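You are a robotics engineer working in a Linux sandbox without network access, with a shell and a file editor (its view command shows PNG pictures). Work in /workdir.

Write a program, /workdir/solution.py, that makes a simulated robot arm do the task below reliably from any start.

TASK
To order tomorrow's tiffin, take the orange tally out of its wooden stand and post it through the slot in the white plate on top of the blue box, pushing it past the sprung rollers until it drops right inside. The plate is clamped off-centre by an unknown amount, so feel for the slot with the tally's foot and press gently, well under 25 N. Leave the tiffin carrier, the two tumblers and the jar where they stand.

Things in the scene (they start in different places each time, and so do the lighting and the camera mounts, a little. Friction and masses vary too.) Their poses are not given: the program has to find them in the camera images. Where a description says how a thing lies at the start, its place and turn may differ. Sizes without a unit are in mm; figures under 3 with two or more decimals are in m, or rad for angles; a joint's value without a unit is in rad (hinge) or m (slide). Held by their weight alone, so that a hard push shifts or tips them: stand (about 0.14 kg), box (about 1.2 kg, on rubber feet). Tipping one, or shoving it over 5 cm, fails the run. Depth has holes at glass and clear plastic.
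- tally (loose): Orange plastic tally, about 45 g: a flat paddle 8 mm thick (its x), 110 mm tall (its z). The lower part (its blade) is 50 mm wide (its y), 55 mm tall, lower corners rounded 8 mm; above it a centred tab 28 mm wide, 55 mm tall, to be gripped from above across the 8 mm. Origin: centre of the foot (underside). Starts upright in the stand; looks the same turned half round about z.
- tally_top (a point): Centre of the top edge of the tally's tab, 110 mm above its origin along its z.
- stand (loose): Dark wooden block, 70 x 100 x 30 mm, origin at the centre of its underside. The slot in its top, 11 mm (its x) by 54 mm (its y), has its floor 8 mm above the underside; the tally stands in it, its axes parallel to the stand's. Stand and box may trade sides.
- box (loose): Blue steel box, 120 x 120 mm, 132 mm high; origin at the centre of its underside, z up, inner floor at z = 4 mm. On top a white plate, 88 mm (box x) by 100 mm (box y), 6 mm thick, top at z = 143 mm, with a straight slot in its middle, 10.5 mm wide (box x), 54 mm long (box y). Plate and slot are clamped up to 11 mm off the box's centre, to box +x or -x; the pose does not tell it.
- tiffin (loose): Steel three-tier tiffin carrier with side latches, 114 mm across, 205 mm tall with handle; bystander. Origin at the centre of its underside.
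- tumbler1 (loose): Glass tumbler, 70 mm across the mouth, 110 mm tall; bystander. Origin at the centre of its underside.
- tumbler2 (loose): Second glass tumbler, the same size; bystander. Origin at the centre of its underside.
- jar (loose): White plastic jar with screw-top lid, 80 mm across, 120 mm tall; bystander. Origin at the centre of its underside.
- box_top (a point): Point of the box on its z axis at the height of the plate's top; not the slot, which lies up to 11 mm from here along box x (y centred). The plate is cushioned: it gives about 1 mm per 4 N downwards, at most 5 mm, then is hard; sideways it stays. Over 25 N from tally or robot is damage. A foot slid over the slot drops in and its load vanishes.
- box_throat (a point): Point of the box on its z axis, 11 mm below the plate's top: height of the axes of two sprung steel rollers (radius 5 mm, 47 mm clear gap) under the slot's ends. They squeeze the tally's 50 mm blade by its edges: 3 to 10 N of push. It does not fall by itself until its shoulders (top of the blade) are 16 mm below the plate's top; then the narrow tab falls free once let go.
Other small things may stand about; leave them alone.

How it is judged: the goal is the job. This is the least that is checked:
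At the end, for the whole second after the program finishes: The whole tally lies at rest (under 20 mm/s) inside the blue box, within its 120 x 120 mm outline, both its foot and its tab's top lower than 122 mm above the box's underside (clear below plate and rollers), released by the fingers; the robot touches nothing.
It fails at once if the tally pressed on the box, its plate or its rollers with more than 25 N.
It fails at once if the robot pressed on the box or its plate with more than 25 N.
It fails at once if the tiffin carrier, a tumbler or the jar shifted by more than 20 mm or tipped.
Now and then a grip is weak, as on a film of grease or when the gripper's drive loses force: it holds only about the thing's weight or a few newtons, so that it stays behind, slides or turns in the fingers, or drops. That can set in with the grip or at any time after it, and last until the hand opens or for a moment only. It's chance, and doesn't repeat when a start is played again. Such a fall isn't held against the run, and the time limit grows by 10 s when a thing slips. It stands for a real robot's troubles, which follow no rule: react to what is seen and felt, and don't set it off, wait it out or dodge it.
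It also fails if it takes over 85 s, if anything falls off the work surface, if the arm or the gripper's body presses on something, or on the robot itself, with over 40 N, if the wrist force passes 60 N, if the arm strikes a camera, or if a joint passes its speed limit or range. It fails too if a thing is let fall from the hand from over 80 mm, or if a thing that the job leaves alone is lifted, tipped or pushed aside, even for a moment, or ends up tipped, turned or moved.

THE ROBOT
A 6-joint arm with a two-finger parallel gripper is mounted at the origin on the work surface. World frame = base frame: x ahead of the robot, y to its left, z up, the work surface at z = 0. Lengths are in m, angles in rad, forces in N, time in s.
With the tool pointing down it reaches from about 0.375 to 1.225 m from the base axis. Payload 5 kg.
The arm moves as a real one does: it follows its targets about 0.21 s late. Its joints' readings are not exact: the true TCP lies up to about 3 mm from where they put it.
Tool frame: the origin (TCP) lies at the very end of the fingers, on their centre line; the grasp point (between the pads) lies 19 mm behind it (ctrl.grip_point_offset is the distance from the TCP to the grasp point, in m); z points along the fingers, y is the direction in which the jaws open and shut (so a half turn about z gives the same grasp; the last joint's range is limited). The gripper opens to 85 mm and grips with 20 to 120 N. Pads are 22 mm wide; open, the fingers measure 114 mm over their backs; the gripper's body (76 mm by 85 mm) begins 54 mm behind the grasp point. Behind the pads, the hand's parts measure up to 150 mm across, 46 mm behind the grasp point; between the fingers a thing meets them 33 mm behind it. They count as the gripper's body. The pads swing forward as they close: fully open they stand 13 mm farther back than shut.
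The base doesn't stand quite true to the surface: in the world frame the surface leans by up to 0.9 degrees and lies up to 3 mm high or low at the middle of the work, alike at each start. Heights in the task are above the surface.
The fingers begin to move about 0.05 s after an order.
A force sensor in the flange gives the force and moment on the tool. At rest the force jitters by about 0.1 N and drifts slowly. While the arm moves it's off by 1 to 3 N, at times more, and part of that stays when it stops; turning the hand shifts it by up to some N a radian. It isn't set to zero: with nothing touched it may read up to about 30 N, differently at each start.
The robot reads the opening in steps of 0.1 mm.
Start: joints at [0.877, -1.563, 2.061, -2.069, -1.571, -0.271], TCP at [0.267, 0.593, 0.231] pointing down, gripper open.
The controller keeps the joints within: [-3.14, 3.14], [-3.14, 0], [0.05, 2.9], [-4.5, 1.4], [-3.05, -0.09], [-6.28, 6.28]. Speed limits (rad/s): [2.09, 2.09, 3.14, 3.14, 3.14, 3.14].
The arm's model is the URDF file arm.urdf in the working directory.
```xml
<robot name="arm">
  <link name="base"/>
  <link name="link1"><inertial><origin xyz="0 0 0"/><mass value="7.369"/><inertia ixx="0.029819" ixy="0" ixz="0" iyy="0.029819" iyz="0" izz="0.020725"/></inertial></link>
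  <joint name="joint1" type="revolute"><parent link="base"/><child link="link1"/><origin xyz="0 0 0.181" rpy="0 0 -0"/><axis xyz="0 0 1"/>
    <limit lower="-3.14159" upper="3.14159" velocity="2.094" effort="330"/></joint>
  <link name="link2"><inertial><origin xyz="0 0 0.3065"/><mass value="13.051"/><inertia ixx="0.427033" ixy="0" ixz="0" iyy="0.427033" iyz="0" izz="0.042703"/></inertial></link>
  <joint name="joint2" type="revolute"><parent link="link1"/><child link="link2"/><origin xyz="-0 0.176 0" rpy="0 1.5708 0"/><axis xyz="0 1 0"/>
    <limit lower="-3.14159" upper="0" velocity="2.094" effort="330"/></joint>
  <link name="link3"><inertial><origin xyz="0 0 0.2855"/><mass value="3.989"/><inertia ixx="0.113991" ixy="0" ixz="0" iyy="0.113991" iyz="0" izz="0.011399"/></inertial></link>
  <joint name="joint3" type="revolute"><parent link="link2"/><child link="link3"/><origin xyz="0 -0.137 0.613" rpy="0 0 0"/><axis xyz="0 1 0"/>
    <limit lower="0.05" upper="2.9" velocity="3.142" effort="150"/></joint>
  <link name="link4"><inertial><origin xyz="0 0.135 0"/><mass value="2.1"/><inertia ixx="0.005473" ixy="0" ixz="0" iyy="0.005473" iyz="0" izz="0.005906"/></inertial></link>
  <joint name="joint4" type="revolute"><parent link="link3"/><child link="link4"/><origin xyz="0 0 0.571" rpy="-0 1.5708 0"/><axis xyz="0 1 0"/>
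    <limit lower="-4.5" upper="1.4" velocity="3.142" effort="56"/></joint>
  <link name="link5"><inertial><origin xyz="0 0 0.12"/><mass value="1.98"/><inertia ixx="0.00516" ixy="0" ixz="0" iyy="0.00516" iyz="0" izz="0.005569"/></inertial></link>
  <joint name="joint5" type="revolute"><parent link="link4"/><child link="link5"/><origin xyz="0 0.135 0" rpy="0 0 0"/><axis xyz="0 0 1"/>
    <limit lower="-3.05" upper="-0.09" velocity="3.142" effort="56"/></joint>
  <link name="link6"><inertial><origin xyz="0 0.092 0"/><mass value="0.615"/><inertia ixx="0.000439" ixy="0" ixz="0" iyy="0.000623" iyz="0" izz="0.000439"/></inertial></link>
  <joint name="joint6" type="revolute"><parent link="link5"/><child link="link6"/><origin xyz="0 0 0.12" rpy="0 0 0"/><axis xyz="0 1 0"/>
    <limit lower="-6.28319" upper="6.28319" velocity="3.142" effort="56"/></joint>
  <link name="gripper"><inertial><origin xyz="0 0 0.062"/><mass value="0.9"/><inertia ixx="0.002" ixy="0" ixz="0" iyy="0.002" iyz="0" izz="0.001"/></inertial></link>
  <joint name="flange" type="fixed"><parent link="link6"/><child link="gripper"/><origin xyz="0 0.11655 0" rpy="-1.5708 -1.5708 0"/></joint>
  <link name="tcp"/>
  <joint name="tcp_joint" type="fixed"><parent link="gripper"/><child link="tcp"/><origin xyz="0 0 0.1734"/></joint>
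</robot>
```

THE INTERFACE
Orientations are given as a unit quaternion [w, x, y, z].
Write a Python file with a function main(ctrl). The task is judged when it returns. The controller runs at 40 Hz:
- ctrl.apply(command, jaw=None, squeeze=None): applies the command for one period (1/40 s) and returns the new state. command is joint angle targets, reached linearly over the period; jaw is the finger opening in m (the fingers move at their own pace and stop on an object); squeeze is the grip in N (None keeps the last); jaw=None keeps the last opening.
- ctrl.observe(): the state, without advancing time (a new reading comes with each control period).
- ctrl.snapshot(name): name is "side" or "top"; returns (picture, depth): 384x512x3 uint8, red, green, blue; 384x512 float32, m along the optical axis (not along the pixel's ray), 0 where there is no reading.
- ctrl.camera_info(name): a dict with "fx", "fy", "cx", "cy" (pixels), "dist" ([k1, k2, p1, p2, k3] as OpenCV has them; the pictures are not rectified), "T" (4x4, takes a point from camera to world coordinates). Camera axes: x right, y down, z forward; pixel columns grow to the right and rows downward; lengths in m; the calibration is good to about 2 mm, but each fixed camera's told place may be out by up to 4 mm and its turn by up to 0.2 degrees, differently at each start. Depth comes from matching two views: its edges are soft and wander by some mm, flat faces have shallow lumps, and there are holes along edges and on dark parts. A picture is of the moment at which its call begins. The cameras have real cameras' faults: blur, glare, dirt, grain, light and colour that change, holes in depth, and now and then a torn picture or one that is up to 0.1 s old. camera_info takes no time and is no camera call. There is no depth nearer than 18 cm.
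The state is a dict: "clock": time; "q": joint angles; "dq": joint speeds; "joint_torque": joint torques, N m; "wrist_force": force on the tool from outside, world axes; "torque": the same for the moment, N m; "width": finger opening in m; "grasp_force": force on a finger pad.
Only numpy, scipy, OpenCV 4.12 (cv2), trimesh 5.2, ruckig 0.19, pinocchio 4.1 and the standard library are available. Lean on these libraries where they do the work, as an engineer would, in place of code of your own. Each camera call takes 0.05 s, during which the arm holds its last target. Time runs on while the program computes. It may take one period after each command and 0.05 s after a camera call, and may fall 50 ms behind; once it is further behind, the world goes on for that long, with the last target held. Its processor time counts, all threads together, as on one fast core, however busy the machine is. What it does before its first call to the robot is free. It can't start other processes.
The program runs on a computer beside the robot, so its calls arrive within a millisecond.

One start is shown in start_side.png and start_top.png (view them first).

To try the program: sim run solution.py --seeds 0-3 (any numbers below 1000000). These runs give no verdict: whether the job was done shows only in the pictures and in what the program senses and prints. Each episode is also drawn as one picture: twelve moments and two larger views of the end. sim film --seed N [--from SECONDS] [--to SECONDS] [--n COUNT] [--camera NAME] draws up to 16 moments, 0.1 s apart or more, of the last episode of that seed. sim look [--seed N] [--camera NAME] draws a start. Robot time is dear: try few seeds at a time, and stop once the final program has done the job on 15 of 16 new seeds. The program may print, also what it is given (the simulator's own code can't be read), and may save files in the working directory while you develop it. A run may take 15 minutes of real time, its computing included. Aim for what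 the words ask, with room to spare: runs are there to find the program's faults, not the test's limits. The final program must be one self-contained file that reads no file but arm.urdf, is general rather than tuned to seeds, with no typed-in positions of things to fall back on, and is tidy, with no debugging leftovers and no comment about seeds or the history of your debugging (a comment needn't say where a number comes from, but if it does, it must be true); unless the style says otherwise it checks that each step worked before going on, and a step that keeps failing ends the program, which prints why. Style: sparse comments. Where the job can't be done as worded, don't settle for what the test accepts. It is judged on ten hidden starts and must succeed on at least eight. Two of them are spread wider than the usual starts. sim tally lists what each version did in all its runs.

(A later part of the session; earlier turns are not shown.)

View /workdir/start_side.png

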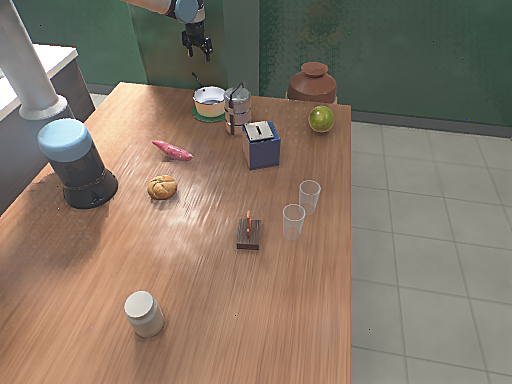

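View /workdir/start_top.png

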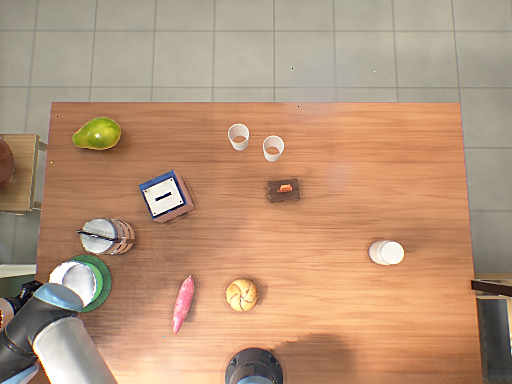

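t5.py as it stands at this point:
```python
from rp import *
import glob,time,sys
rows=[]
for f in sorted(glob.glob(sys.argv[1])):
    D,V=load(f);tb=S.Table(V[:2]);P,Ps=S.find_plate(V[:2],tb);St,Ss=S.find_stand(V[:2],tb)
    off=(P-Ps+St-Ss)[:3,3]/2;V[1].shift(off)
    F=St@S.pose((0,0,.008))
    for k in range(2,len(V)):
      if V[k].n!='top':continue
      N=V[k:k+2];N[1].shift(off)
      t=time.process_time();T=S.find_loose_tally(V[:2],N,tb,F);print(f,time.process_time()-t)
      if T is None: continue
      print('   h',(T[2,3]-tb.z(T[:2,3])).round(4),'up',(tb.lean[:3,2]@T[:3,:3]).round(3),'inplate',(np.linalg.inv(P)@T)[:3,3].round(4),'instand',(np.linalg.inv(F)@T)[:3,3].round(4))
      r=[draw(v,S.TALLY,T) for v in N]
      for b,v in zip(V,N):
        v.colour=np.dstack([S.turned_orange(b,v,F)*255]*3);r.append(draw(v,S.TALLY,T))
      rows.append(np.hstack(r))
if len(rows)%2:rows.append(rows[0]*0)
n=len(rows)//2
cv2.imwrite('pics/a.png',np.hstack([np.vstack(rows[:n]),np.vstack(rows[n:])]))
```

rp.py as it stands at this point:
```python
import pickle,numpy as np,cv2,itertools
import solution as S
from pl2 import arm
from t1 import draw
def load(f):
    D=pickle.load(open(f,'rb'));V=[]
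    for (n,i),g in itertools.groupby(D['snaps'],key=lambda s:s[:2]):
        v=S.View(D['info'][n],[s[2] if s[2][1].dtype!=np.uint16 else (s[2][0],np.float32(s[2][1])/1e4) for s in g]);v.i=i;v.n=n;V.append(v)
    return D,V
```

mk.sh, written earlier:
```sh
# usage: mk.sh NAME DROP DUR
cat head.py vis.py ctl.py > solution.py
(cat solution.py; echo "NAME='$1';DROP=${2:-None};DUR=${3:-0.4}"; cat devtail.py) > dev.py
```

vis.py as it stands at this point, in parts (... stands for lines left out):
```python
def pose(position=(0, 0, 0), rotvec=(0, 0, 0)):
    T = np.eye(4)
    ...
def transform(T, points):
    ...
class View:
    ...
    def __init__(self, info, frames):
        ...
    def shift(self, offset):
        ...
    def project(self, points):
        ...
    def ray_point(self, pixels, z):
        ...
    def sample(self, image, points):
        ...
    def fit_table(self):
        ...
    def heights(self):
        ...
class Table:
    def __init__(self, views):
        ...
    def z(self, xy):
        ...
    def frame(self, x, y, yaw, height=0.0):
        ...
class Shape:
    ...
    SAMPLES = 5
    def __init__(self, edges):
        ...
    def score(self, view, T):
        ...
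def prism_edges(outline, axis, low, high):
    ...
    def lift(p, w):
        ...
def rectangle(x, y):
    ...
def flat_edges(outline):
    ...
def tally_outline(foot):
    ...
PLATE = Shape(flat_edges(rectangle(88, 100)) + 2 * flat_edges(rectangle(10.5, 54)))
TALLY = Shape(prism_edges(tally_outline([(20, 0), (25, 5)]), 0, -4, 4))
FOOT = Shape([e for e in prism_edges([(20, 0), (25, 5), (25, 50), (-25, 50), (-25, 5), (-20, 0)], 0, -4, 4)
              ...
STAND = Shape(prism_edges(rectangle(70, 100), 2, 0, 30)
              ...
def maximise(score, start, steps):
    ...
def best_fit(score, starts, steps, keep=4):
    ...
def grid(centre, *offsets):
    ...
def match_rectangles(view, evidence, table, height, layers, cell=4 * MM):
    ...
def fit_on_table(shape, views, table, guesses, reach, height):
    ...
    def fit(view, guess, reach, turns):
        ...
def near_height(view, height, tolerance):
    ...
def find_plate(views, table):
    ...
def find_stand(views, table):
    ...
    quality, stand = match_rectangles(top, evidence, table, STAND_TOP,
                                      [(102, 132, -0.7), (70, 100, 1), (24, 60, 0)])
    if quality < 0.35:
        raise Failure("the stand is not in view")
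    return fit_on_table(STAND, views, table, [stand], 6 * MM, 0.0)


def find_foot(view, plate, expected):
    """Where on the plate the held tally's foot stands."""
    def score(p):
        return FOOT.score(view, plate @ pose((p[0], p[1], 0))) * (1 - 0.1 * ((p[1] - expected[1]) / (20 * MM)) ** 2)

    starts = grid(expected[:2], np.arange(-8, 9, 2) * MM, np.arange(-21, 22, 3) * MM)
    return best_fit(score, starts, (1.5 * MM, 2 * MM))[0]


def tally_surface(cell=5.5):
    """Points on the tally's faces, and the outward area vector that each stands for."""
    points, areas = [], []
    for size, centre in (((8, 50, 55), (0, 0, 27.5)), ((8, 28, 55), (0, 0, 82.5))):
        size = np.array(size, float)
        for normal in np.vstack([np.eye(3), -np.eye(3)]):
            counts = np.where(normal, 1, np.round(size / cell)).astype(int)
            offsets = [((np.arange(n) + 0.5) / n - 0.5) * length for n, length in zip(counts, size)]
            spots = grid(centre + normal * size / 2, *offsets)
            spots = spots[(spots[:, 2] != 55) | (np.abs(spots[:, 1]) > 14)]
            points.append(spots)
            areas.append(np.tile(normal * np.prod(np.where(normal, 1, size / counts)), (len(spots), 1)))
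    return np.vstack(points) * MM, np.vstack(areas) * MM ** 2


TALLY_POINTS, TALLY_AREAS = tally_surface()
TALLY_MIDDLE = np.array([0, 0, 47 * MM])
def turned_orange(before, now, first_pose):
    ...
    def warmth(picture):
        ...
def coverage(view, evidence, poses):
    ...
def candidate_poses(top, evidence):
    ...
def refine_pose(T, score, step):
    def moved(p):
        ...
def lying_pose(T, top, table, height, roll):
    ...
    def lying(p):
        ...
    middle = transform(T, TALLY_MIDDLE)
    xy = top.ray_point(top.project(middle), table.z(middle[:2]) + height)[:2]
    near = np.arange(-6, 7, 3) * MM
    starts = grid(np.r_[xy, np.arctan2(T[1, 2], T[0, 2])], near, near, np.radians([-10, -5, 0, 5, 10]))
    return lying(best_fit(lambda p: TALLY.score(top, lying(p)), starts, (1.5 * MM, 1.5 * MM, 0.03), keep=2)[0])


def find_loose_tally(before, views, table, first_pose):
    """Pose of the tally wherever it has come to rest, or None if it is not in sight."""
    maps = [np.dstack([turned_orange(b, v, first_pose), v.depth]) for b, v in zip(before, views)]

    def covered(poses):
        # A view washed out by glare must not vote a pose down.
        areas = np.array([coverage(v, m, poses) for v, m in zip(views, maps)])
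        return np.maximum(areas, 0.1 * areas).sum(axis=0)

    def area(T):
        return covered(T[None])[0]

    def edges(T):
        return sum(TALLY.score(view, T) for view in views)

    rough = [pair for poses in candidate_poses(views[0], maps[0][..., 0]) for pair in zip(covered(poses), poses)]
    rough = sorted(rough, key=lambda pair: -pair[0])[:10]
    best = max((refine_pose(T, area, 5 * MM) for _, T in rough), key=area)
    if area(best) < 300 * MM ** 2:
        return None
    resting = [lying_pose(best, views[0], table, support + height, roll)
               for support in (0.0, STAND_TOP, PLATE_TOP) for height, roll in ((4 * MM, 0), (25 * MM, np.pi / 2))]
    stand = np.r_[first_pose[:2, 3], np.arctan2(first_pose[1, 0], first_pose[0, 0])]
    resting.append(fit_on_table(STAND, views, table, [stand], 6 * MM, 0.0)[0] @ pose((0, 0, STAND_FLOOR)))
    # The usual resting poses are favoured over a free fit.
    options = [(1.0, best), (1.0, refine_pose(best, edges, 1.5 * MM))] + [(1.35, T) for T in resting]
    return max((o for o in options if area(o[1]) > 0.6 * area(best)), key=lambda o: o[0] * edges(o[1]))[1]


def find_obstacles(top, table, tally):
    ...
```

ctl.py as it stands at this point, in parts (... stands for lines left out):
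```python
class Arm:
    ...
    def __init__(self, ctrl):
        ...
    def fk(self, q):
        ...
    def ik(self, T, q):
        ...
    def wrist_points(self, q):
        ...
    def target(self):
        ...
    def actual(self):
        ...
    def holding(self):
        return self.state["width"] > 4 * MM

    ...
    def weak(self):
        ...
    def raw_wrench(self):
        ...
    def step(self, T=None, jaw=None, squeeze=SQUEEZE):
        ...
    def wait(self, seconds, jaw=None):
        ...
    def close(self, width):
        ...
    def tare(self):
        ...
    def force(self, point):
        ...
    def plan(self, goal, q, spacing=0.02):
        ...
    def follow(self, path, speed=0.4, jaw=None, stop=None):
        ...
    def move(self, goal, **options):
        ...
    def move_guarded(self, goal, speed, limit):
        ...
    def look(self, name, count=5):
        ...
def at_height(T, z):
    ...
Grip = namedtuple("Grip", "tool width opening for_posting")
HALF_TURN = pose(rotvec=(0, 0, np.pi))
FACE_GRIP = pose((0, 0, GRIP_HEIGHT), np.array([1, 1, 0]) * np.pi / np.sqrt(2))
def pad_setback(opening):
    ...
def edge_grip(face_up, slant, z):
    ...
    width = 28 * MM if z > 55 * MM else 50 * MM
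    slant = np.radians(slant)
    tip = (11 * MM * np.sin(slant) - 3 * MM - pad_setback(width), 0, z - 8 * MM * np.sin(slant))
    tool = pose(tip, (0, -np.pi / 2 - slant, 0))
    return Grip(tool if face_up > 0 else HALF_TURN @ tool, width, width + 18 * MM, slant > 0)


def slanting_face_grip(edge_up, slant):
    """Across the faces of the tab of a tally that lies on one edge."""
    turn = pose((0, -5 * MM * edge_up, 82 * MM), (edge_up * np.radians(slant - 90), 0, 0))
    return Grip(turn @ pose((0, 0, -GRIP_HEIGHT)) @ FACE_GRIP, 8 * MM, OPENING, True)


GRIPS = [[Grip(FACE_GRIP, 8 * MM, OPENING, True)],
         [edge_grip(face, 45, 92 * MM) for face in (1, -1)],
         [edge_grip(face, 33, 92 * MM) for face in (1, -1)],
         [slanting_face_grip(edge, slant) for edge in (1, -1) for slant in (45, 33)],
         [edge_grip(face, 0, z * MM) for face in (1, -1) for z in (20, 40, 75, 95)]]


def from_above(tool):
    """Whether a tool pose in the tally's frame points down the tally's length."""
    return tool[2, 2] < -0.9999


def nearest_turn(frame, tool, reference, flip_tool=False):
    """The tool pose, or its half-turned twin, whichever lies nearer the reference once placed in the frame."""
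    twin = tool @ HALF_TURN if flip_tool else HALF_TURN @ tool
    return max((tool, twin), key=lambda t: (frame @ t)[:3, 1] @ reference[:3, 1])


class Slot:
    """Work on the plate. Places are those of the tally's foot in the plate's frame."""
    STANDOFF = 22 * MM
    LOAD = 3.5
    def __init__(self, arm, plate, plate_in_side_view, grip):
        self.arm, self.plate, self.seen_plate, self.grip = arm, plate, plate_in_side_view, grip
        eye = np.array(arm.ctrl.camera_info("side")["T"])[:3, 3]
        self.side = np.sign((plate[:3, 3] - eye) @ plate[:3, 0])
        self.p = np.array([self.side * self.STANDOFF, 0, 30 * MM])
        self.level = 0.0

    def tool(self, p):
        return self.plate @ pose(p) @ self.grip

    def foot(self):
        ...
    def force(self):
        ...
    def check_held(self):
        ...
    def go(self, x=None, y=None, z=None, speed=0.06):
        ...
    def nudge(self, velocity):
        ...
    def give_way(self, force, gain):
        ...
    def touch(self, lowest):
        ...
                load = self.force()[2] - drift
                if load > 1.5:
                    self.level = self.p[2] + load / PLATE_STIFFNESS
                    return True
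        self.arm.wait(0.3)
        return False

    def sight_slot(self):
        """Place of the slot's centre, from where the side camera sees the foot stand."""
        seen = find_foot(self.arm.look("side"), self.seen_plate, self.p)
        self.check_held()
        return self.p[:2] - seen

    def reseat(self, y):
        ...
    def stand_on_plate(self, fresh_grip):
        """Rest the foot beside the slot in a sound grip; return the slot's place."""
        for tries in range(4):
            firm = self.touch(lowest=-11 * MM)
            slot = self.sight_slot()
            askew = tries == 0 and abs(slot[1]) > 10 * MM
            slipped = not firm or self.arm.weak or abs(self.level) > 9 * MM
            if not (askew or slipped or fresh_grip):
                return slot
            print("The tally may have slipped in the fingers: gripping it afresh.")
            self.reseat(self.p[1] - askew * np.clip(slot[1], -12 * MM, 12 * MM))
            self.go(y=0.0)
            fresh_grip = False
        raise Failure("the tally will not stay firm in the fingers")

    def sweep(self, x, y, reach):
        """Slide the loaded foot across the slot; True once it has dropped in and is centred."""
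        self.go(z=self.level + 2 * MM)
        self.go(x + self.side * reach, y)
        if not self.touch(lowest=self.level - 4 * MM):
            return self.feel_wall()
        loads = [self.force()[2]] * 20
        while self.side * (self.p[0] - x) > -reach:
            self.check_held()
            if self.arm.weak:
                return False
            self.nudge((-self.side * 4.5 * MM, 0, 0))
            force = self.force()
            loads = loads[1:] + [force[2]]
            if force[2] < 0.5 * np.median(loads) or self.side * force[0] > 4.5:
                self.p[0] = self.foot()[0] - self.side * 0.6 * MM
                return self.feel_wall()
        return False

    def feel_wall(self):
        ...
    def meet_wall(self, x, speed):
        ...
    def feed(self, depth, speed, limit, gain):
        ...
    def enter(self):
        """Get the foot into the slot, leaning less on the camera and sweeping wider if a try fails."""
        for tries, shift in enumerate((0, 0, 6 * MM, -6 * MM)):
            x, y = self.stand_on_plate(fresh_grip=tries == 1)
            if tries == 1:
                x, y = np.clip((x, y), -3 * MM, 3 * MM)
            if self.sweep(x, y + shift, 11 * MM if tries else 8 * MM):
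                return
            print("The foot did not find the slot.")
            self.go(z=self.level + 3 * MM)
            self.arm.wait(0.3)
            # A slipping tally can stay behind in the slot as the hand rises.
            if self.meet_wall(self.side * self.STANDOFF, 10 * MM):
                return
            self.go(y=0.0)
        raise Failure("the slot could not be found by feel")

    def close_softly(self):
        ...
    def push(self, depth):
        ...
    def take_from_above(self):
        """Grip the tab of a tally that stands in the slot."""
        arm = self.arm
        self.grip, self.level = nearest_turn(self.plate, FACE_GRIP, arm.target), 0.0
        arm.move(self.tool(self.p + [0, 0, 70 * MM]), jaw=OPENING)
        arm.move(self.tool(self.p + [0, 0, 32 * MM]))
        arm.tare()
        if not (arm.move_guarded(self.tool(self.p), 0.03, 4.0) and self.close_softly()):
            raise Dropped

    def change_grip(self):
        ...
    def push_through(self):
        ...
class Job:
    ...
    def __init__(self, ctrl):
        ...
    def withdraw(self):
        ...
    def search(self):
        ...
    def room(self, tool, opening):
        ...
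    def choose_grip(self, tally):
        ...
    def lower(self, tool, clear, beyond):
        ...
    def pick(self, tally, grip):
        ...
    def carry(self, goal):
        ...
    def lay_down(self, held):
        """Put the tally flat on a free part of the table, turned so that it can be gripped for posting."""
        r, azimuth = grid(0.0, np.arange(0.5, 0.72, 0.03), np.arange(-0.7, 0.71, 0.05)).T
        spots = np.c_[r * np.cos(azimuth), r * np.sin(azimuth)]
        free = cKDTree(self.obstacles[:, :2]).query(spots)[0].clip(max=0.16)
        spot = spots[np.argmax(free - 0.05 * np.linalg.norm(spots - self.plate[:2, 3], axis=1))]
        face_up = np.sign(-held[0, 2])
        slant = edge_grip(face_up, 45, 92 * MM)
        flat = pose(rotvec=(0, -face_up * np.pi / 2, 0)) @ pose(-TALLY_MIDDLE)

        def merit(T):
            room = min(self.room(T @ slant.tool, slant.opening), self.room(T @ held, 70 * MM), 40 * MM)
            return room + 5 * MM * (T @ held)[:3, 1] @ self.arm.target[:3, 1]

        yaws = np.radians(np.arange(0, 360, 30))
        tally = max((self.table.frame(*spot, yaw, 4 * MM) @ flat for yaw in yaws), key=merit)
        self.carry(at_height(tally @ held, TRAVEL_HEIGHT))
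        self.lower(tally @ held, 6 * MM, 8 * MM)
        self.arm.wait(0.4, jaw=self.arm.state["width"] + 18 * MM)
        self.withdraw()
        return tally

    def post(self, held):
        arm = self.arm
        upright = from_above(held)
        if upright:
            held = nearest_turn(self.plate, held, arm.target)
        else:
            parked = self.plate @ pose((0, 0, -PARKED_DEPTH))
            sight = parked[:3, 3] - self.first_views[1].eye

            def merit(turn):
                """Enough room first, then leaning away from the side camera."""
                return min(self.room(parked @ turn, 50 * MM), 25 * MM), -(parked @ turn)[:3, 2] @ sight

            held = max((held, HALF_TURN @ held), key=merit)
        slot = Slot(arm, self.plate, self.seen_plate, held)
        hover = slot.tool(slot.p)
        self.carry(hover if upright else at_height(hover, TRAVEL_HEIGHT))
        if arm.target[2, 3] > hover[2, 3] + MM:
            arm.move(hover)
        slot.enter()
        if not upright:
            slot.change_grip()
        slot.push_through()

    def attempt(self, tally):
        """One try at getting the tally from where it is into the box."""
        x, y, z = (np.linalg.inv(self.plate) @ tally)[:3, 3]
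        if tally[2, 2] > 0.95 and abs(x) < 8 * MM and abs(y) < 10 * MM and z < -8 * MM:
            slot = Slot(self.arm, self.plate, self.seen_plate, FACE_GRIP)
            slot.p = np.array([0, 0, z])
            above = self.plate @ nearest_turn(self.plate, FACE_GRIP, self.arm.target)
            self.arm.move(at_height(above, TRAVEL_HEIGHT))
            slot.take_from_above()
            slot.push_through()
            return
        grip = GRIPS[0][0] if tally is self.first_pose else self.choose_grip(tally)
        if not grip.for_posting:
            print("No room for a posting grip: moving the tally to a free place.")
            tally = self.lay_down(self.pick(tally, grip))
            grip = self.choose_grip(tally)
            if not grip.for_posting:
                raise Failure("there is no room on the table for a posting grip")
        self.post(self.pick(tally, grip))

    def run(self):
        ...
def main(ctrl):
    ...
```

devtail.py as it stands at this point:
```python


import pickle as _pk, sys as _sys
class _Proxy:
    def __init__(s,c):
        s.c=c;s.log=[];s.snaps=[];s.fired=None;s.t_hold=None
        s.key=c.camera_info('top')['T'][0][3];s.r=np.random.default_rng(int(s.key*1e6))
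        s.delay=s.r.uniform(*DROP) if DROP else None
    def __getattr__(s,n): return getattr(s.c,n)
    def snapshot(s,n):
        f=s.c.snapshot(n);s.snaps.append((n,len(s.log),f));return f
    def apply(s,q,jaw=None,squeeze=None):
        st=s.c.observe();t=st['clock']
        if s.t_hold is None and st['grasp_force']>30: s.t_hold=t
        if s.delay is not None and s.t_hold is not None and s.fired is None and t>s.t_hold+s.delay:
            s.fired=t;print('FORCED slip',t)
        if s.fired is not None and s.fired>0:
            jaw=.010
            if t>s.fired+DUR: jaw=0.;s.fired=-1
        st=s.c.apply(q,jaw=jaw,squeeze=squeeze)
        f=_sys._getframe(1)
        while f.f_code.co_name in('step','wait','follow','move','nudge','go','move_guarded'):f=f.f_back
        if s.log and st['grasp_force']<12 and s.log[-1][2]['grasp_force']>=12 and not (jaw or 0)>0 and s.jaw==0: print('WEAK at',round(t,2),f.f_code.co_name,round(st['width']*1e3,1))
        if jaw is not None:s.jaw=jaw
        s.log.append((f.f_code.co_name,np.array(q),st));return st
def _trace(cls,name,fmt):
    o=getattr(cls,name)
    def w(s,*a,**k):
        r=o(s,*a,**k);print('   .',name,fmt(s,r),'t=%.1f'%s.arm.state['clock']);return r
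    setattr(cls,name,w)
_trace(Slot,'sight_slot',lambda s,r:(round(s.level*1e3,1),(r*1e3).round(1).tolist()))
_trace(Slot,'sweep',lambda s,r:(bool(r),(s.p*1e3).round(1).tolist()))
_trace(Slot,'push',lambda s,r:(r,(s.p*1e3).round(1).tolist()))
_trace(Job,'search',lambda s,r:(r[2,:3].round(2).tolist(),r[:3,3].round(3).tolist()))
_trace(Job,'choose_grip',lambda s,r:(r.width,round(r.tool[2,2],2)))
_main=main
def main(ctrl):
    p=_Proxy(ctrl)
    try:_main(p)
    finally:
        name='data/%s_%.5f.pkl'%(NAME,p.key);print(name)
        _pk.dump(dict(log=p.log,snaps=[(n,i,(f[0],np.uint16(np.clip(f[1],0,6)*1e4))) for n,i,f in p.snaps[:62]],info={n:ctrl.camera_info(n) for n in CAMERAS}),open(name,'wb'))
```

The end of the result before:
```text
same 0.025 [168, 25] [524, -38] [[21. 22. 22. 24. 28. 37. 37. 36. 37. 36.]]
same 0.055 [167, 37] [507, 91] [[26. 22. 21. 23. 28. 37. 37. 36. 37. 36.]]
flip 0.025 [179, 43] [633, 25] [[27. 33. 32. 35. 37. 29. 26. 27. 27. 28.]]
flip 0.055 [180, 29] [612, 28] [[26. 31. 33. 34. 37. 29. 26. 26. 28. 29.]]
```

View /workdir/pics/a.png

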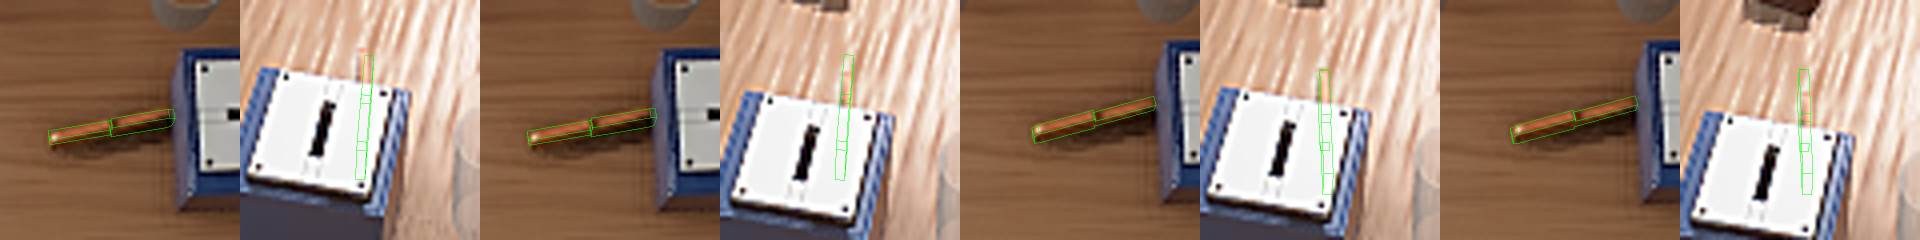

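```bash
cd /workdir; python3 - <<'E'
def rep(s,a,b):
    assert a in s,a
    return s.replace(a,b)
s=open('vis.py').read()
s=rep(s,'''    resting = [lying_pose(best, views[0], table, support + height, roll)
               for support in (0.0, STAND_TOP, PLATE_TOP) for height, roll in ((4 * MM, 0), (25 * MM, np.pi / 2))]
''','''    resting = list(lying_poses(best, before[0], views[0], table))
''')
s=rep(s,"def find_loose_tally",'''def lying_poses(T, before, top, table):
    """Poses on a face and on an edge, on each support that stands under the rough pose."""
    heights, first_heights = top.heights(), before.heights()
    ridge = np.array([[(0, 18, z) for z in half] for half in ((15, 25, 35, 45), (65, 75, 85, 95))]) * MM
    for support in (0.0, STAND_TOP, PLATE_TOP):
        flat = lying_pose(T, top, table, support + 4 * MM, 0.0)
        if support and not (before.sample(first_heights, transform(flat, ridge)) > support - 12 * MM).any():
            continue
        yield flat
        on_edge = lying_pose(T, top, table, support + 25 * MM, np.pi / 2)
        # On an edge the two ends look alike from above, but the blade stands taller.
        blade, tab = np.nan_to_num(top.sample(heights, transform(on_edge, ridge)), nan=support + 30 * MM).mean(axis=1)
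        if tab > blade:
            reversed_pose = on_edge @ pose((0, 0, 110 * MM), (np.pi, 0, 0))
            on_edge = lying_pose(reversed_pose, top, table, support + 25 * MM, np.pi / 2)
        yield on_edge


def find_loose_tally''')
open('vis.py','w').write(s)
s=open('ctl.py').read()
s=rep(s,'["width"] > 4 * MM','["width"] > 2.5 * MM')
s=rep(s,'''def slanting_face_grip(edge_up, slant):
    """Across the faces of the tab of a tally that lies on one edge."""
    turn = pose((0, -5 * MM * edge_up, 82 * MM), (edge_up * np.radians(slant - 90), 0, 0))
    return Grip(turn @ pose((0, 0, -GRIP_HEIGHT)) @ FACE_GRIP, 8 * MM, OPENING, True)
''','''def side_grip(edge_up, slant, z):
    """Like edge_grip, but across the faces of a tally that lies on one edge."""
    turn = pose((0, -5 * MM * edge_up, z), (edge_up * np.radians(slant - 90), 0, 0))
    return Grip(turn @ pose((0, 0, -GRIP_HEIGHT)) @ FACE_GRIP, 8 * MM, OPENING, slant > 0)
''')
a=s.index("GRIPS = [[");b=s.index("def from_above")
s=s[:a]+'''def slanting_grips(slant):
    return [grip for up in (1, -1) for grip in (edge_grip(up, slant, 92 * MM), side_grip(up, slant, 82 * MM))]


UPRIGHT_GRIP = Grip(FACE_GRIP, 8 * MM, OPENING, True)
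GRIPS = [[UPRIGHT_GRIP], slanting_grips(45), slanting_grips(33),
         [kind(up, 0, z * MM) for kind in (edge_grip, side_grip) for up in (1, -1) for z in (20, 40, 75, 95)]]


'''+s[b:]
s=rep(s,"GRIPS[0][0] if","UPRIGHT_GRIP if")
s=rep(s,'''        face_up = np.sign(-held[0, 2])
        slant = edge_grip(face_up, 45, 92 * MM)
        flat = pose(rotvec=(0, -face_up * np.pi / 2, 0)) @ pose(-TALLY_MIDDLE)
''','''        up, along = -held[:3, 2].round(), np.array([0, 0, 1.0])
        slant = min(slanting_grips(45), key=lambda grip: grip.tool[:3, 2] @ up)
        lying = pose((0, 0, np.abs(up) @ [4 * MM, 25 * MM, 0]))
        lying[:3, :3] = along, np.cross(up, along), up
        lying = lying @ pose(-TALLY_MIDDLE)
''')
s=rep(s,"self.table.frame(*spot, yaw, 4 * MM) @ flat","self.table.frame(*spot, yaw) @ lying")
s=rep(s,"Put the tally flat on a free part","Lay the tally on a free part")
open('ctl.py','w').write(s)
E
sh mk.sh h "(1.7,2.6)"; OMP_NUM_THREADS=1 python3 t5.py 'data/[defg]_*' | grep -v pkl| cut -c1-70;  sim run dev.py --seeds 19
```

```text
   h 0.008 up [-0.  0.  1.] inplate [-0.2748  0.5539 -0.135 ] instand 
   h 0.004 up [-1.  0.  0.] inplate [ 0.2329  0.038  -0.139 ] instand 
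   h 0.1449 up [-0.004  0.001  1.   ] inplate [0.0224 0.0017 0.0019] i
   h 0.0234 up [0.014 0.506 0.862] inplate [ 0.0741 -0.3521 -0.1196] i
   h 0.004 up [-1.  0.  0.] inplate [ 0.2056 -0.173  -0.139 ] instand 
   h 0.144 up [0.    0.018 1.   ] inplate [ 0.0237 -0.0024  0.001 ] in
   h 0.1457 up [-0.021 -0.041  0.999] inplate [ 0.0315 -0.0035  0.0027
   h 0.1454 up [ 0.001 -0.001  1.   ] inplate [0.0217 0.0019 0.0024] i
   h 0.0191 up [0.012 0.493 0.87 ] inplate [ 0.0728 -0.3517 -0.1239] i
   h 0.004 up [-1.  0.  0.] inplate [ 0.1278 -0.3288 -0.139 ] instand 
   h 0.0293 up [-0.499  0.171  0.85 ] inplate [-0.0527  0.369  -0.1137
   h 0.004 up [-1. -0.  0.] inplate [ 0.0184  0.3389 -0.139 ] instand 
   h 0.004 up [-1.  0.  0.] inplate [ 0.0753 -0.3544 -0.139 ] instand 
   h -0.0016 up [0.06  0.08  0.995] inplate [ 0.1426  0.2918 -0.1446] 
   h 0.008 up [-0.  0.  1.] inplate [-0.0543  0.4296 -0.135 ] instand 
   h 0.025 up [-0.  1.  0.] inplate [ 0.0015  0.1706 -0.118 ] instand 
seed 19: ran (73.27 s, 1.89 s of it while the program computed)
  peaks (forces smoothed over 0.04 s; joint_speed as a share of its limit): {'wrist_N': 16.53, 'joint_speed': 0.49}
  printed:
    FORCED slip 9.8333
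    The tally is not in the fingers: looking for it.
       . search ([-1.0, 0.01, 0.0], [0.582, 0.027, 0.004]) t=13.9
       . choose_grip (0.05, np.float64(0.0)) t=13.9
    No room for a posting grip: moving the tally to a free place.
       . choose_grip (0.028, np.float64(-0.71)) t=32.2
       . sight_slot (np.float64(-1.8), [-1.4, -5.7]) t=47.7
       . sweep (True, [1.6, -5.7, -8.9]) t=55.5
       . push (True, [0.8, -5.1, -47.0]) t=58.1
       . push (True, [-1.8, -0.2, -77.2]) t=67.9
    The tally is in the box.
    data/h_0.40439.pkl
seed 19 drawn, picture: /workdir/pics/film_58_19.png
1 run
```

```bash
cd /workdir; sh mk.sh k; cat dev.py > dev2.py; cat >> dev2.py <<'E'

_run=Job.run
def _staged(self):
    g=side_grip(1,45,82*MM)
    held=self.pick(self.first_pose,g)
    lying=pose((0,0,.025));lying[:3,:3]=[0,0,1],[1,0,0],[0,1,0];lying=lying@pose(-TALLY_MIDDLE)
    c=[self.table.frame(x,y,a)@lying for x in(.52,.6,.7) for y in(-.2,-.1,0,.1) for a in(-1.57,1.57)]
    T=max(c,key=lambda T:min(self.room(T@held,.05),.05,cKDTree(self.obstacles[:,:2]).query(transform(T,TALLY_MIDDLE)[:2])[0]-.08))
    self.carry(at_height(T@held,TRAVEL_HEIGHT));self.lower(T@held,.006,.008);self.arm.wait(.4,jaw=.04)
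    print('staged',T[2,:3].round(2),T[:3,3].round(3))
    self.first_pose_=self.first_pose
    self.attempt(self.search());self.withdraw();print('done')
Job.run=_staged
E
sim run dev2.py --seeds 20; sh mk.sh k "(6,13)" 0.25;  sim run dev.py --seeds 21-23
```

```text
seed 20: ran (94.67 s, 2.17 s of it while the program computed)
  peaks (forces smoothed over 0.04 s; joint_speed as a share of its limit): {'wrist_N': 6.92, 'joint_speed': 0.53}
  printed:
    staged [-0.01  1.   -0.  ] [ 0.52  -0.047  0.025]
       . search ([-0.01, 1.0, -0.0], [0.521, -0.044, 0.025]) t=22.1
       . choose_grip (0.008, np.float64(-0.71)) t=22.1
    WEAK at 32.67 carry 7.9
       . sight_slot (np.float64(1.8), [-3.6, 0.9]) t=39.3
       . sweep (False, [0.9, 1.2, -5.2]) t=45.4
    The foot did not find the slot.
       . sight_slot (np.float64(2.0), [-9.4, 8.4]) t=50.1
    The tally may have slipped in the fingers: gripping it afresh.
       . sight_slot (np.float64(0.2), [-10.6, 11.8]) t=54.3
       . sweep (False, [-14.0, 3.0, -0.9]) t=61.8
    The foot did not find the slot.
       . sight_slot (np.float64(0.2), [-2.4, 14.2]) t=68.0
    The tally may have slipped in the fingers: gripping it afresh.
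       . sight_slot (np.float64(0.1), [-9.8, 2.2]) t=72.3
       . sweep (True, [-1.1, 8.2, -7.0]) t=78.2
       . push (True, [-1.1, 6.8, -45.2]) t=81.1
       . push (True, [-0.5, -0.0, -77.2]) t=89.9
    done
    data/k_0.40408.pkl
seed 20 drawn, picture: /workdir/pics/film_59_20.png
1 run
seed 21: ran (35.1 s, 0.72 s of it while the program computed)
  peaks (forces smoothed over 0.04 s; joint_speed as a share of its limit): {'wrist_N': 4.96, 'joint_speed': 0.45}
  printed:
       . sight_slot (np.float64(-1.0), [-0.9, -0.4]) t=16.8
    FORCED slip 18.9
       . sweep (True, [-1.8, -0.4, -8.7]) t=24.8
       . push (True, [-1.7, 1.9, -78.7]) t=29.9
    The tally is in the box.
    data/k_0.40384.pkl
seed 22: ran (32.49 s, 0.64 s of it while the program computed)
  peaks (forces smoothed over 0.04 s; joint_speed as a share of its limit): {'wrist_N': 5.16, 'joint_speed': 0.45}
  printed:
       . sight_slot (np.float64(0.6), [1.0, -2.0]) t=15.0
    FORCED slip 17.1417
       . sweep (True, [0.0, -0.3, -6.7]) t=22.2
       . push (True, [-0.0, 1.5, -77.0]) t=27.2
    The tally is in the box.
    data/k_0.37791.pkl
seed 23: ran (57.31 s, 0.68 s of it while the program computed)
  peaks (forces smoothed over 0.04 s; joint_speed as a share of its limit): {'wrist_N': 5.14, 'joint_speed': 0.49}
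  printed:
    WEAK at 8.78 close 7.8
    The grip feels weak: gripping afresh.
       . sight_slot (np.float64(0.6), [-1.8, 3.8]) t=17.9
    FORCED slip 21.35
       . sweep (False, [2.0, 3.8, -0.2]) t=21.4
    The foot did not find the slot.
       . sight_slot (np.float64(1.2), [-1.9, 4.3]) t=26.0
    The tally may have slipped in the fingers: gripping it afresh.
       . sight_slot (np.float64(-0.2), [-2.1, 4.6]) t=30.2
    The tally may have slipped in the fingers: gripping it afresh.
    WEAK at 31.9 reseat 7.8
       . sight_slot (np.float64(-0.2), [-2.1, 4.2]) t=35.0
    The tally may have slipped in the fingers: gripping it afresh.
       . sight_slot (np.float64(0.3), [-1.7, 3.3]) t=39.2
       . sweep (True, [-1.7, 3.0, -6.8]) t=46.9
       . push (True, [-1.7, 0.8, -77.0]) t=52.0
    The tally is in the box.
    data/k_0.39471.pkl
seed 21 drawn, picture: /workdir/pics/film_62_21.png
seed 22 drawn, picture: /workdir/pics/film_62_22.png
seed 23 drawn, picture: /workdir/pics/film_62_23.png
3 run
```

```bash
cd /workdir; cat > t12.py <<'E'
from rp import *
import sys,glob
ims=[]
for f in sys.argv[1:]:
    D,V=load(f);tb=S.Table(V[:2]);P,Ps=S.find_plate(V[:2],tb)
    for k,v in enumerate(V):
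      if k>1 and v.n=='side' and V[k-1].n!='top' and len(D['snaps'])>0:
        side=np.sign((P[:3,3]-v.eye)@P[:3,0]);p=np.array([side*.022,0,0])
        ft=S.find_foot(v,Ps,p);print(f,((p[:2]-ft)*1e3).round(1))
        ims.append(draw(v,S.FOOT,Ps@S.pose((*ft,0)),20))
while len(ims)%8: ims.append(ims[0]*0)
cv2.imwrite('pics/a.png',np.vstack([np.hstack(ims[i:i+8]) for i in range(0,len(ims),8)]))
E
python3 t12.py data/k_* data/[efghn]_* 2>&1 | tail -50
```

View /workdir/pics/a.png

```text
data/k_0.37791.pkl [ 1.1 -2.1]
data/k_0.39471.pkl [-1.8  4.1]
data/k_0.39471.pkl [-2.1  4.4]
data/k_0.39471.pkl [-2.1  4.6]
data/k_0.39471.pkl [-2.2  4.4]
data/k_0.39471.pkl [-1.7  3.3]
data/k_0.40384.pkl [-0.6 -0.8]
data/k_0.40408.pkl [-3.9  0.2]
data/k_0.40408.pkl [-4.   0.2]
data/k_0.40408.pkl [ -6.2 -16.1]
data/k_0.40408.pkl [-2.7 14.2]
data/k_0.40408.pkl [-10.1   2.3]
data/e_0.38087.pkl [-4.3 -4.9]
data/e_0.39253.pkl [-1.5  0.6]
data/e_0.40387.pkl [ 0.  -2.6]
data/e_0.40387.pkl [-1.   1.4]
data/f_0.37809.pkl [-3.7 -7.1]
data/f_0.38417.pkl [-3.3 -1.3]
data/f_0.41108.pkl [ 0.4 -7.5]
data/g_0.39186.pkl [-2.7 -0.3]
data/g_0.40329.pkl [-2.7 -2. ]
data/g_0.40439.pkl [ 3.9 -8.1]
data/g_0.40439.pkl [ 2.7 -2. ]
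data/g_0.40439.pkl [ 3.5 -4.4]
data/g_0.40439.pkl [  7.1 -19.4]
data/g_0.40439.pkl [  7.3 -19.7]
data/g_0.40439.pkl [ 3.1 -3.4]
data/g_0.40439.pkl [ 3.1 -3.7]
data/h_0.40439.pkl [-1.5 -5.7]
data/n_0.37345.pkl [-0.4  1.6]
data/n_0.38186.pkl [-1.5  0.9]
data/n_0.39573.pkl [3.5 0.1]
data/n_0.40989.pkl [0.  4.4]
```

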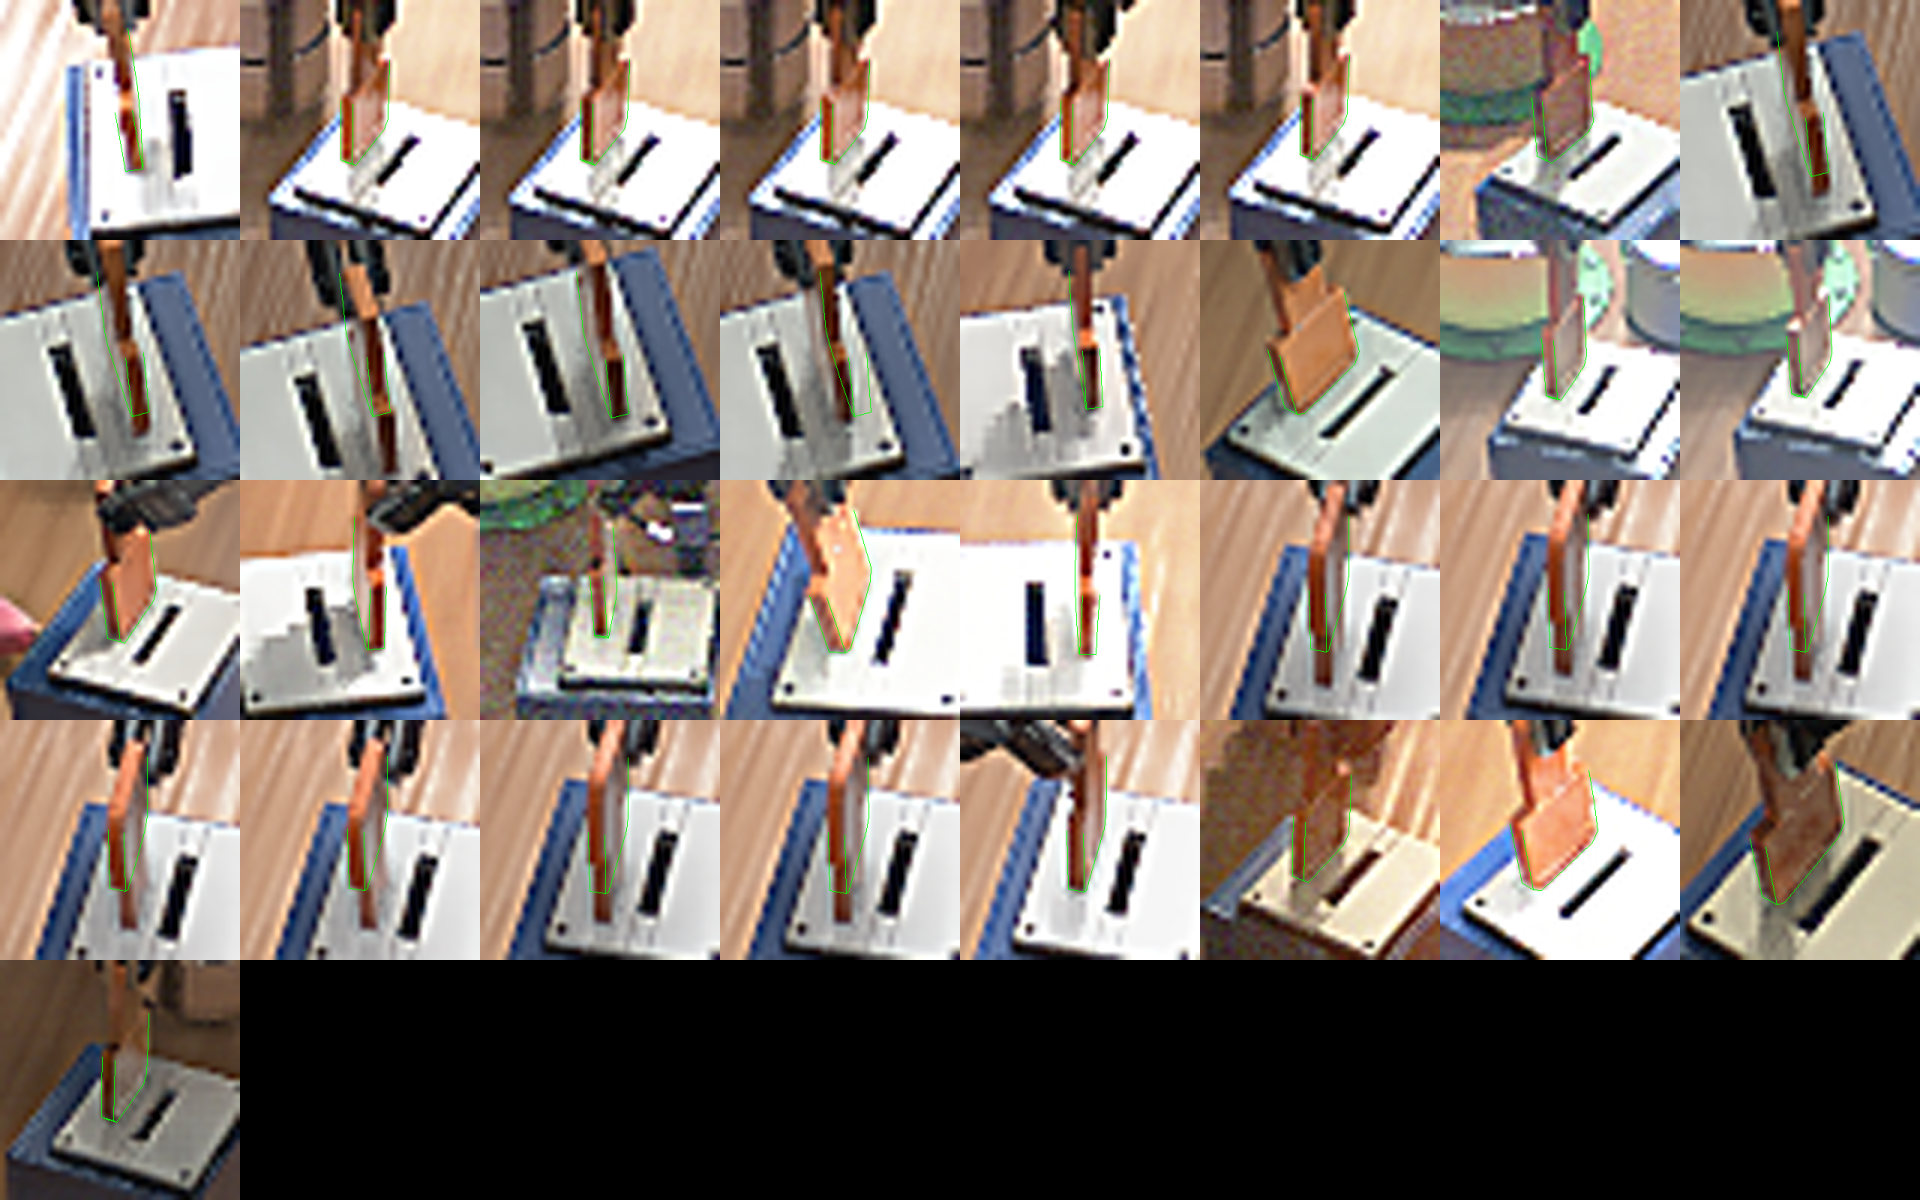

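```bash
cd /workdir; python3 - <<'E'
def rep(s,a,b):
    assert a in s,a
    return s.replace(a,b)
s=open('vis.py').read()
a=s.index("def find_foot");b=s.index("def tally_surface")
s=s[:a]+'''def find_foot(view, expected):
    """Offset along its own x and y of the held tally's foot from the pose where it should stand."""
    def score(p):
        return FOOT.score(view, expected @ pose((*p, 0))) * (1 - 0.1 * (p @ p) / (20 * MM) ** 2)

    starts = grid(0.0, np.arange(-10, 11, 2) * MM, np.arange(-21, 22, 3) * MM)
    return best_fit(score, starts, (1.5 * MM, 2 * MM))[0]


'''+s[b:]
open('vis.py','w').write(s)
s=open('ctl.py').read()
s=rep(s,"STANDOFF = 22 * MM","STANDOFF = 24 * MM\n    VIEW_ANGLE = np.radians(35)")
s=rep(s,'''        self.side = np.sign((plate[:3, 3] - eye) @ plate[:3, 0])
''','''        sight = (plate[:3, 3] - eye) @ plate[:3, :2]
        self.side = np.copysign(1.0, sight[0])
        # Seen edge-on the blade is hard to place, so it is turned aside for the camera.
        angle = np.arctan(sight[0] / sight[1])
        self.turn = self.view_turn = np.copysign(max(self.VIEW_ANGLE - abs(angle), 0.0), angle)
''')
s=rep(s,"return self.plate @ pose(p) @ self.grip","return self.plate @ pose(p, (0, 0, self.turn)) @ self.grip")
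a=s.index("    def sight_slot");b=s.index("        if not self.touch(lowest=self.level - 4")
s=s[:a]+'''    def sight_foot(self):
        offset = find_foot(self.arm.look("side"), self.seen_plate @ pose((*self.p[:2], 0), (0, 0, self.turn)))
        self.check_held()
        return offset

    def reseat(self, shift):
        """Stand the tally on the plate between barely open fingers and grip it afresh, shifted along its width."""
        arm = self.arm
        arm.wait(0.4, jaw=max(arm.state["width"], 7 * MM) + 8 * MM)
        self.go(*(self.p[:2] + shift * np.array([-np.sin(self.turn), np.cos(self.turn)])), z=0.0)
        arm.wait(0.3)
        arm.wait(0.5, jaw=0.0)
        self.check_held()
        self.go(z=5 * MM)

    def stand_on_plate(self, fresh_grip):
        """Rest the foot beside the slot in a sound grip; return the place at which it should meet the slot."""
        self.turn = self.view_turn
        for tries in range(5):
            self.go(self.side * self.STANDOFF, 0.0)
            firm = self.touch(lowest=-11 * MM)
            offset = self.sight_foot()
            askew = tries == 0 and abs(offset[1]) > 10 * MM
            slipped = not firm or self.arm.weak or abs(self.level) > 9 * MM
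            if not (askew or slipped or (fresh_grip and tries == 0)):
                # The offset lies partly in the hand, where it turns with the tally, and partly in the cameras.
                return -pose(rotvec=(0, 0, self.turn / 2))[:2, :2] @ offset
            print("The tally may have slipped in the fingers: gripping it afresh.")
            self.reseat(askew * np.clip(offset[1], -12 * MM, 12 * MM))
        raise Failure("the tally will not stay firm in the fingers")

    def sweep(self, x, y, reach):
        """Slide the loaded foot across the slot; True once it has dropped in and is centred."""
        self.go(z=self.level + 3 * MM)
        self.turn = 0.0
        self.go(x + self.side * reach, y)
'''+s[b:]
s=rep(s,'''                return
            self.go(y=0.0)
''','''                return
''')
s=rep(s,"        self.grip, self.level = nearest_turn(self.plate, FACE_GRIP, arm.target), 0.0\n","        self.grip, self.level, self.turn = nearest_turn(self.plate, FACE_GRIP, arm.target), 0.0, 0.0\n")
s=rep(s,"11 * MM if tries else 8 * MM","12 * MM if tries else 9 * MM")
s=rep(s,'''        self.carry(hover if upright else at_height(hover, TRAVEL_HEIGHT))
        if arm.target[2, 3] > hover[2, 3] + MM:
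            arm.move(hover)
''','''        self.carry(hover if upright else at_height(hover, TRAVEL_HEIGHT))
        if arm.target[2, 3] > hover[2, 3] + 10 * MM:
            arm.move(hover)
''')
open('ctl.py','w').write(s)
s=open('devtail.py').read()
s=s.replace("'sight_slot',lambda s,r:(round(s.level*1e3,1),(r*1e3).round(1).tolist()))","'sight_foot',lambda s,r:(float(round(s.level*1e3,1)),(r*1e3).round(1).tolist(),round(np.degrees(s.turn))))\n_trace(Slot,'stand_on_plate',lambda s,r:(r*1e3).round(1).tolist())")
open('devtail.py','w').write(s)
E
rm data/cap_* data/[de]_*; sh mk.sh m; sim run dev.py --seeds 6,9,20,23 | grep -v drawn
```

```text
seed 6: ran (34.73 s, 0.73 s of it while the program computed)
  peaks (forces smoothed over 0.04 s; joint_speed as a share of its limit): {'wrist_N': 5.46, 'joint_speed': 0.42}
  printed:
       . sight_foot (0.8, [0.2, -5.5], -13) t=16.6
       . stand_on_plate [0.4, 5.5] t=16.6
       . sweep (True, [0.0, 5.4, -6.2]) t=24.2
       . push (True, [-0.0, 2.6, -76.3]) t=29.5
    The tally is in the box.
    data/m_0.40989.pkl
seed 9: ran (32.38 s, 0.66 s of it while the program computed)
  peaks (forces smoothed over 0.04 s; joint_speed as a share of its limit): {'wrist_N': 4.82, 'joint_speed': 0.53}
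  printed:
       . sight_foot (1.2, [3.1, -5.0], 32) t=15.1
       . stand_on_plate [-4.3, 3.9] t=15.1
       . sweep (True, [-3.8, 3.9, -5.7]) t=22.7
       . push (True, [-3.8, 3.6, -75.6]) t=27.1
    The tally is in the box.
    data/m_0.38087.pkl
seed 20: ran (33.73 s, 0.66 s of it while the program computed)
  peaks (forces smoothed over 0.04 s; joint_speed as a share of its limit): {'wrist_N': 5.59, 'joint_speed': 0.5}
  printed:
    WEAK at 7.96 pick 7.9
       . sight_foot (-6.6, [-0.2, -2.5], 28) t=16.1
       . stand_on_plate [-0.4, 2.5] t=16.1
       . sweep (True, [-1.4, 2.5, -13.6]) t=24.0
       . push (True, [-1.4, 3.1, -82.3]) t=28.5
    The tally is in the box.
    data/m_0.40408.pkl
seed 23: ran (34.1 s, 0.7 s of it while the program computed)
  peaks (forces smoothed over 0.04 s; joint_speed as a share of its limit): {'wrist_N': 5.33, 'joint_speed': 0.49}
  printed:
       . sight_foot (0.6, [0.5, -1.8], -10) t=16.6
       . stand_on_plate [-0.3, 1.9] t=16.6
       . sweep (True, [-1.9, 1.9, -6.3]) t=24.4
       . push (True, [-1.8, 1.9, -76.4]) t=28.9
    The tally is in the box.
    data/m_0.39471.pkl
4 run
```

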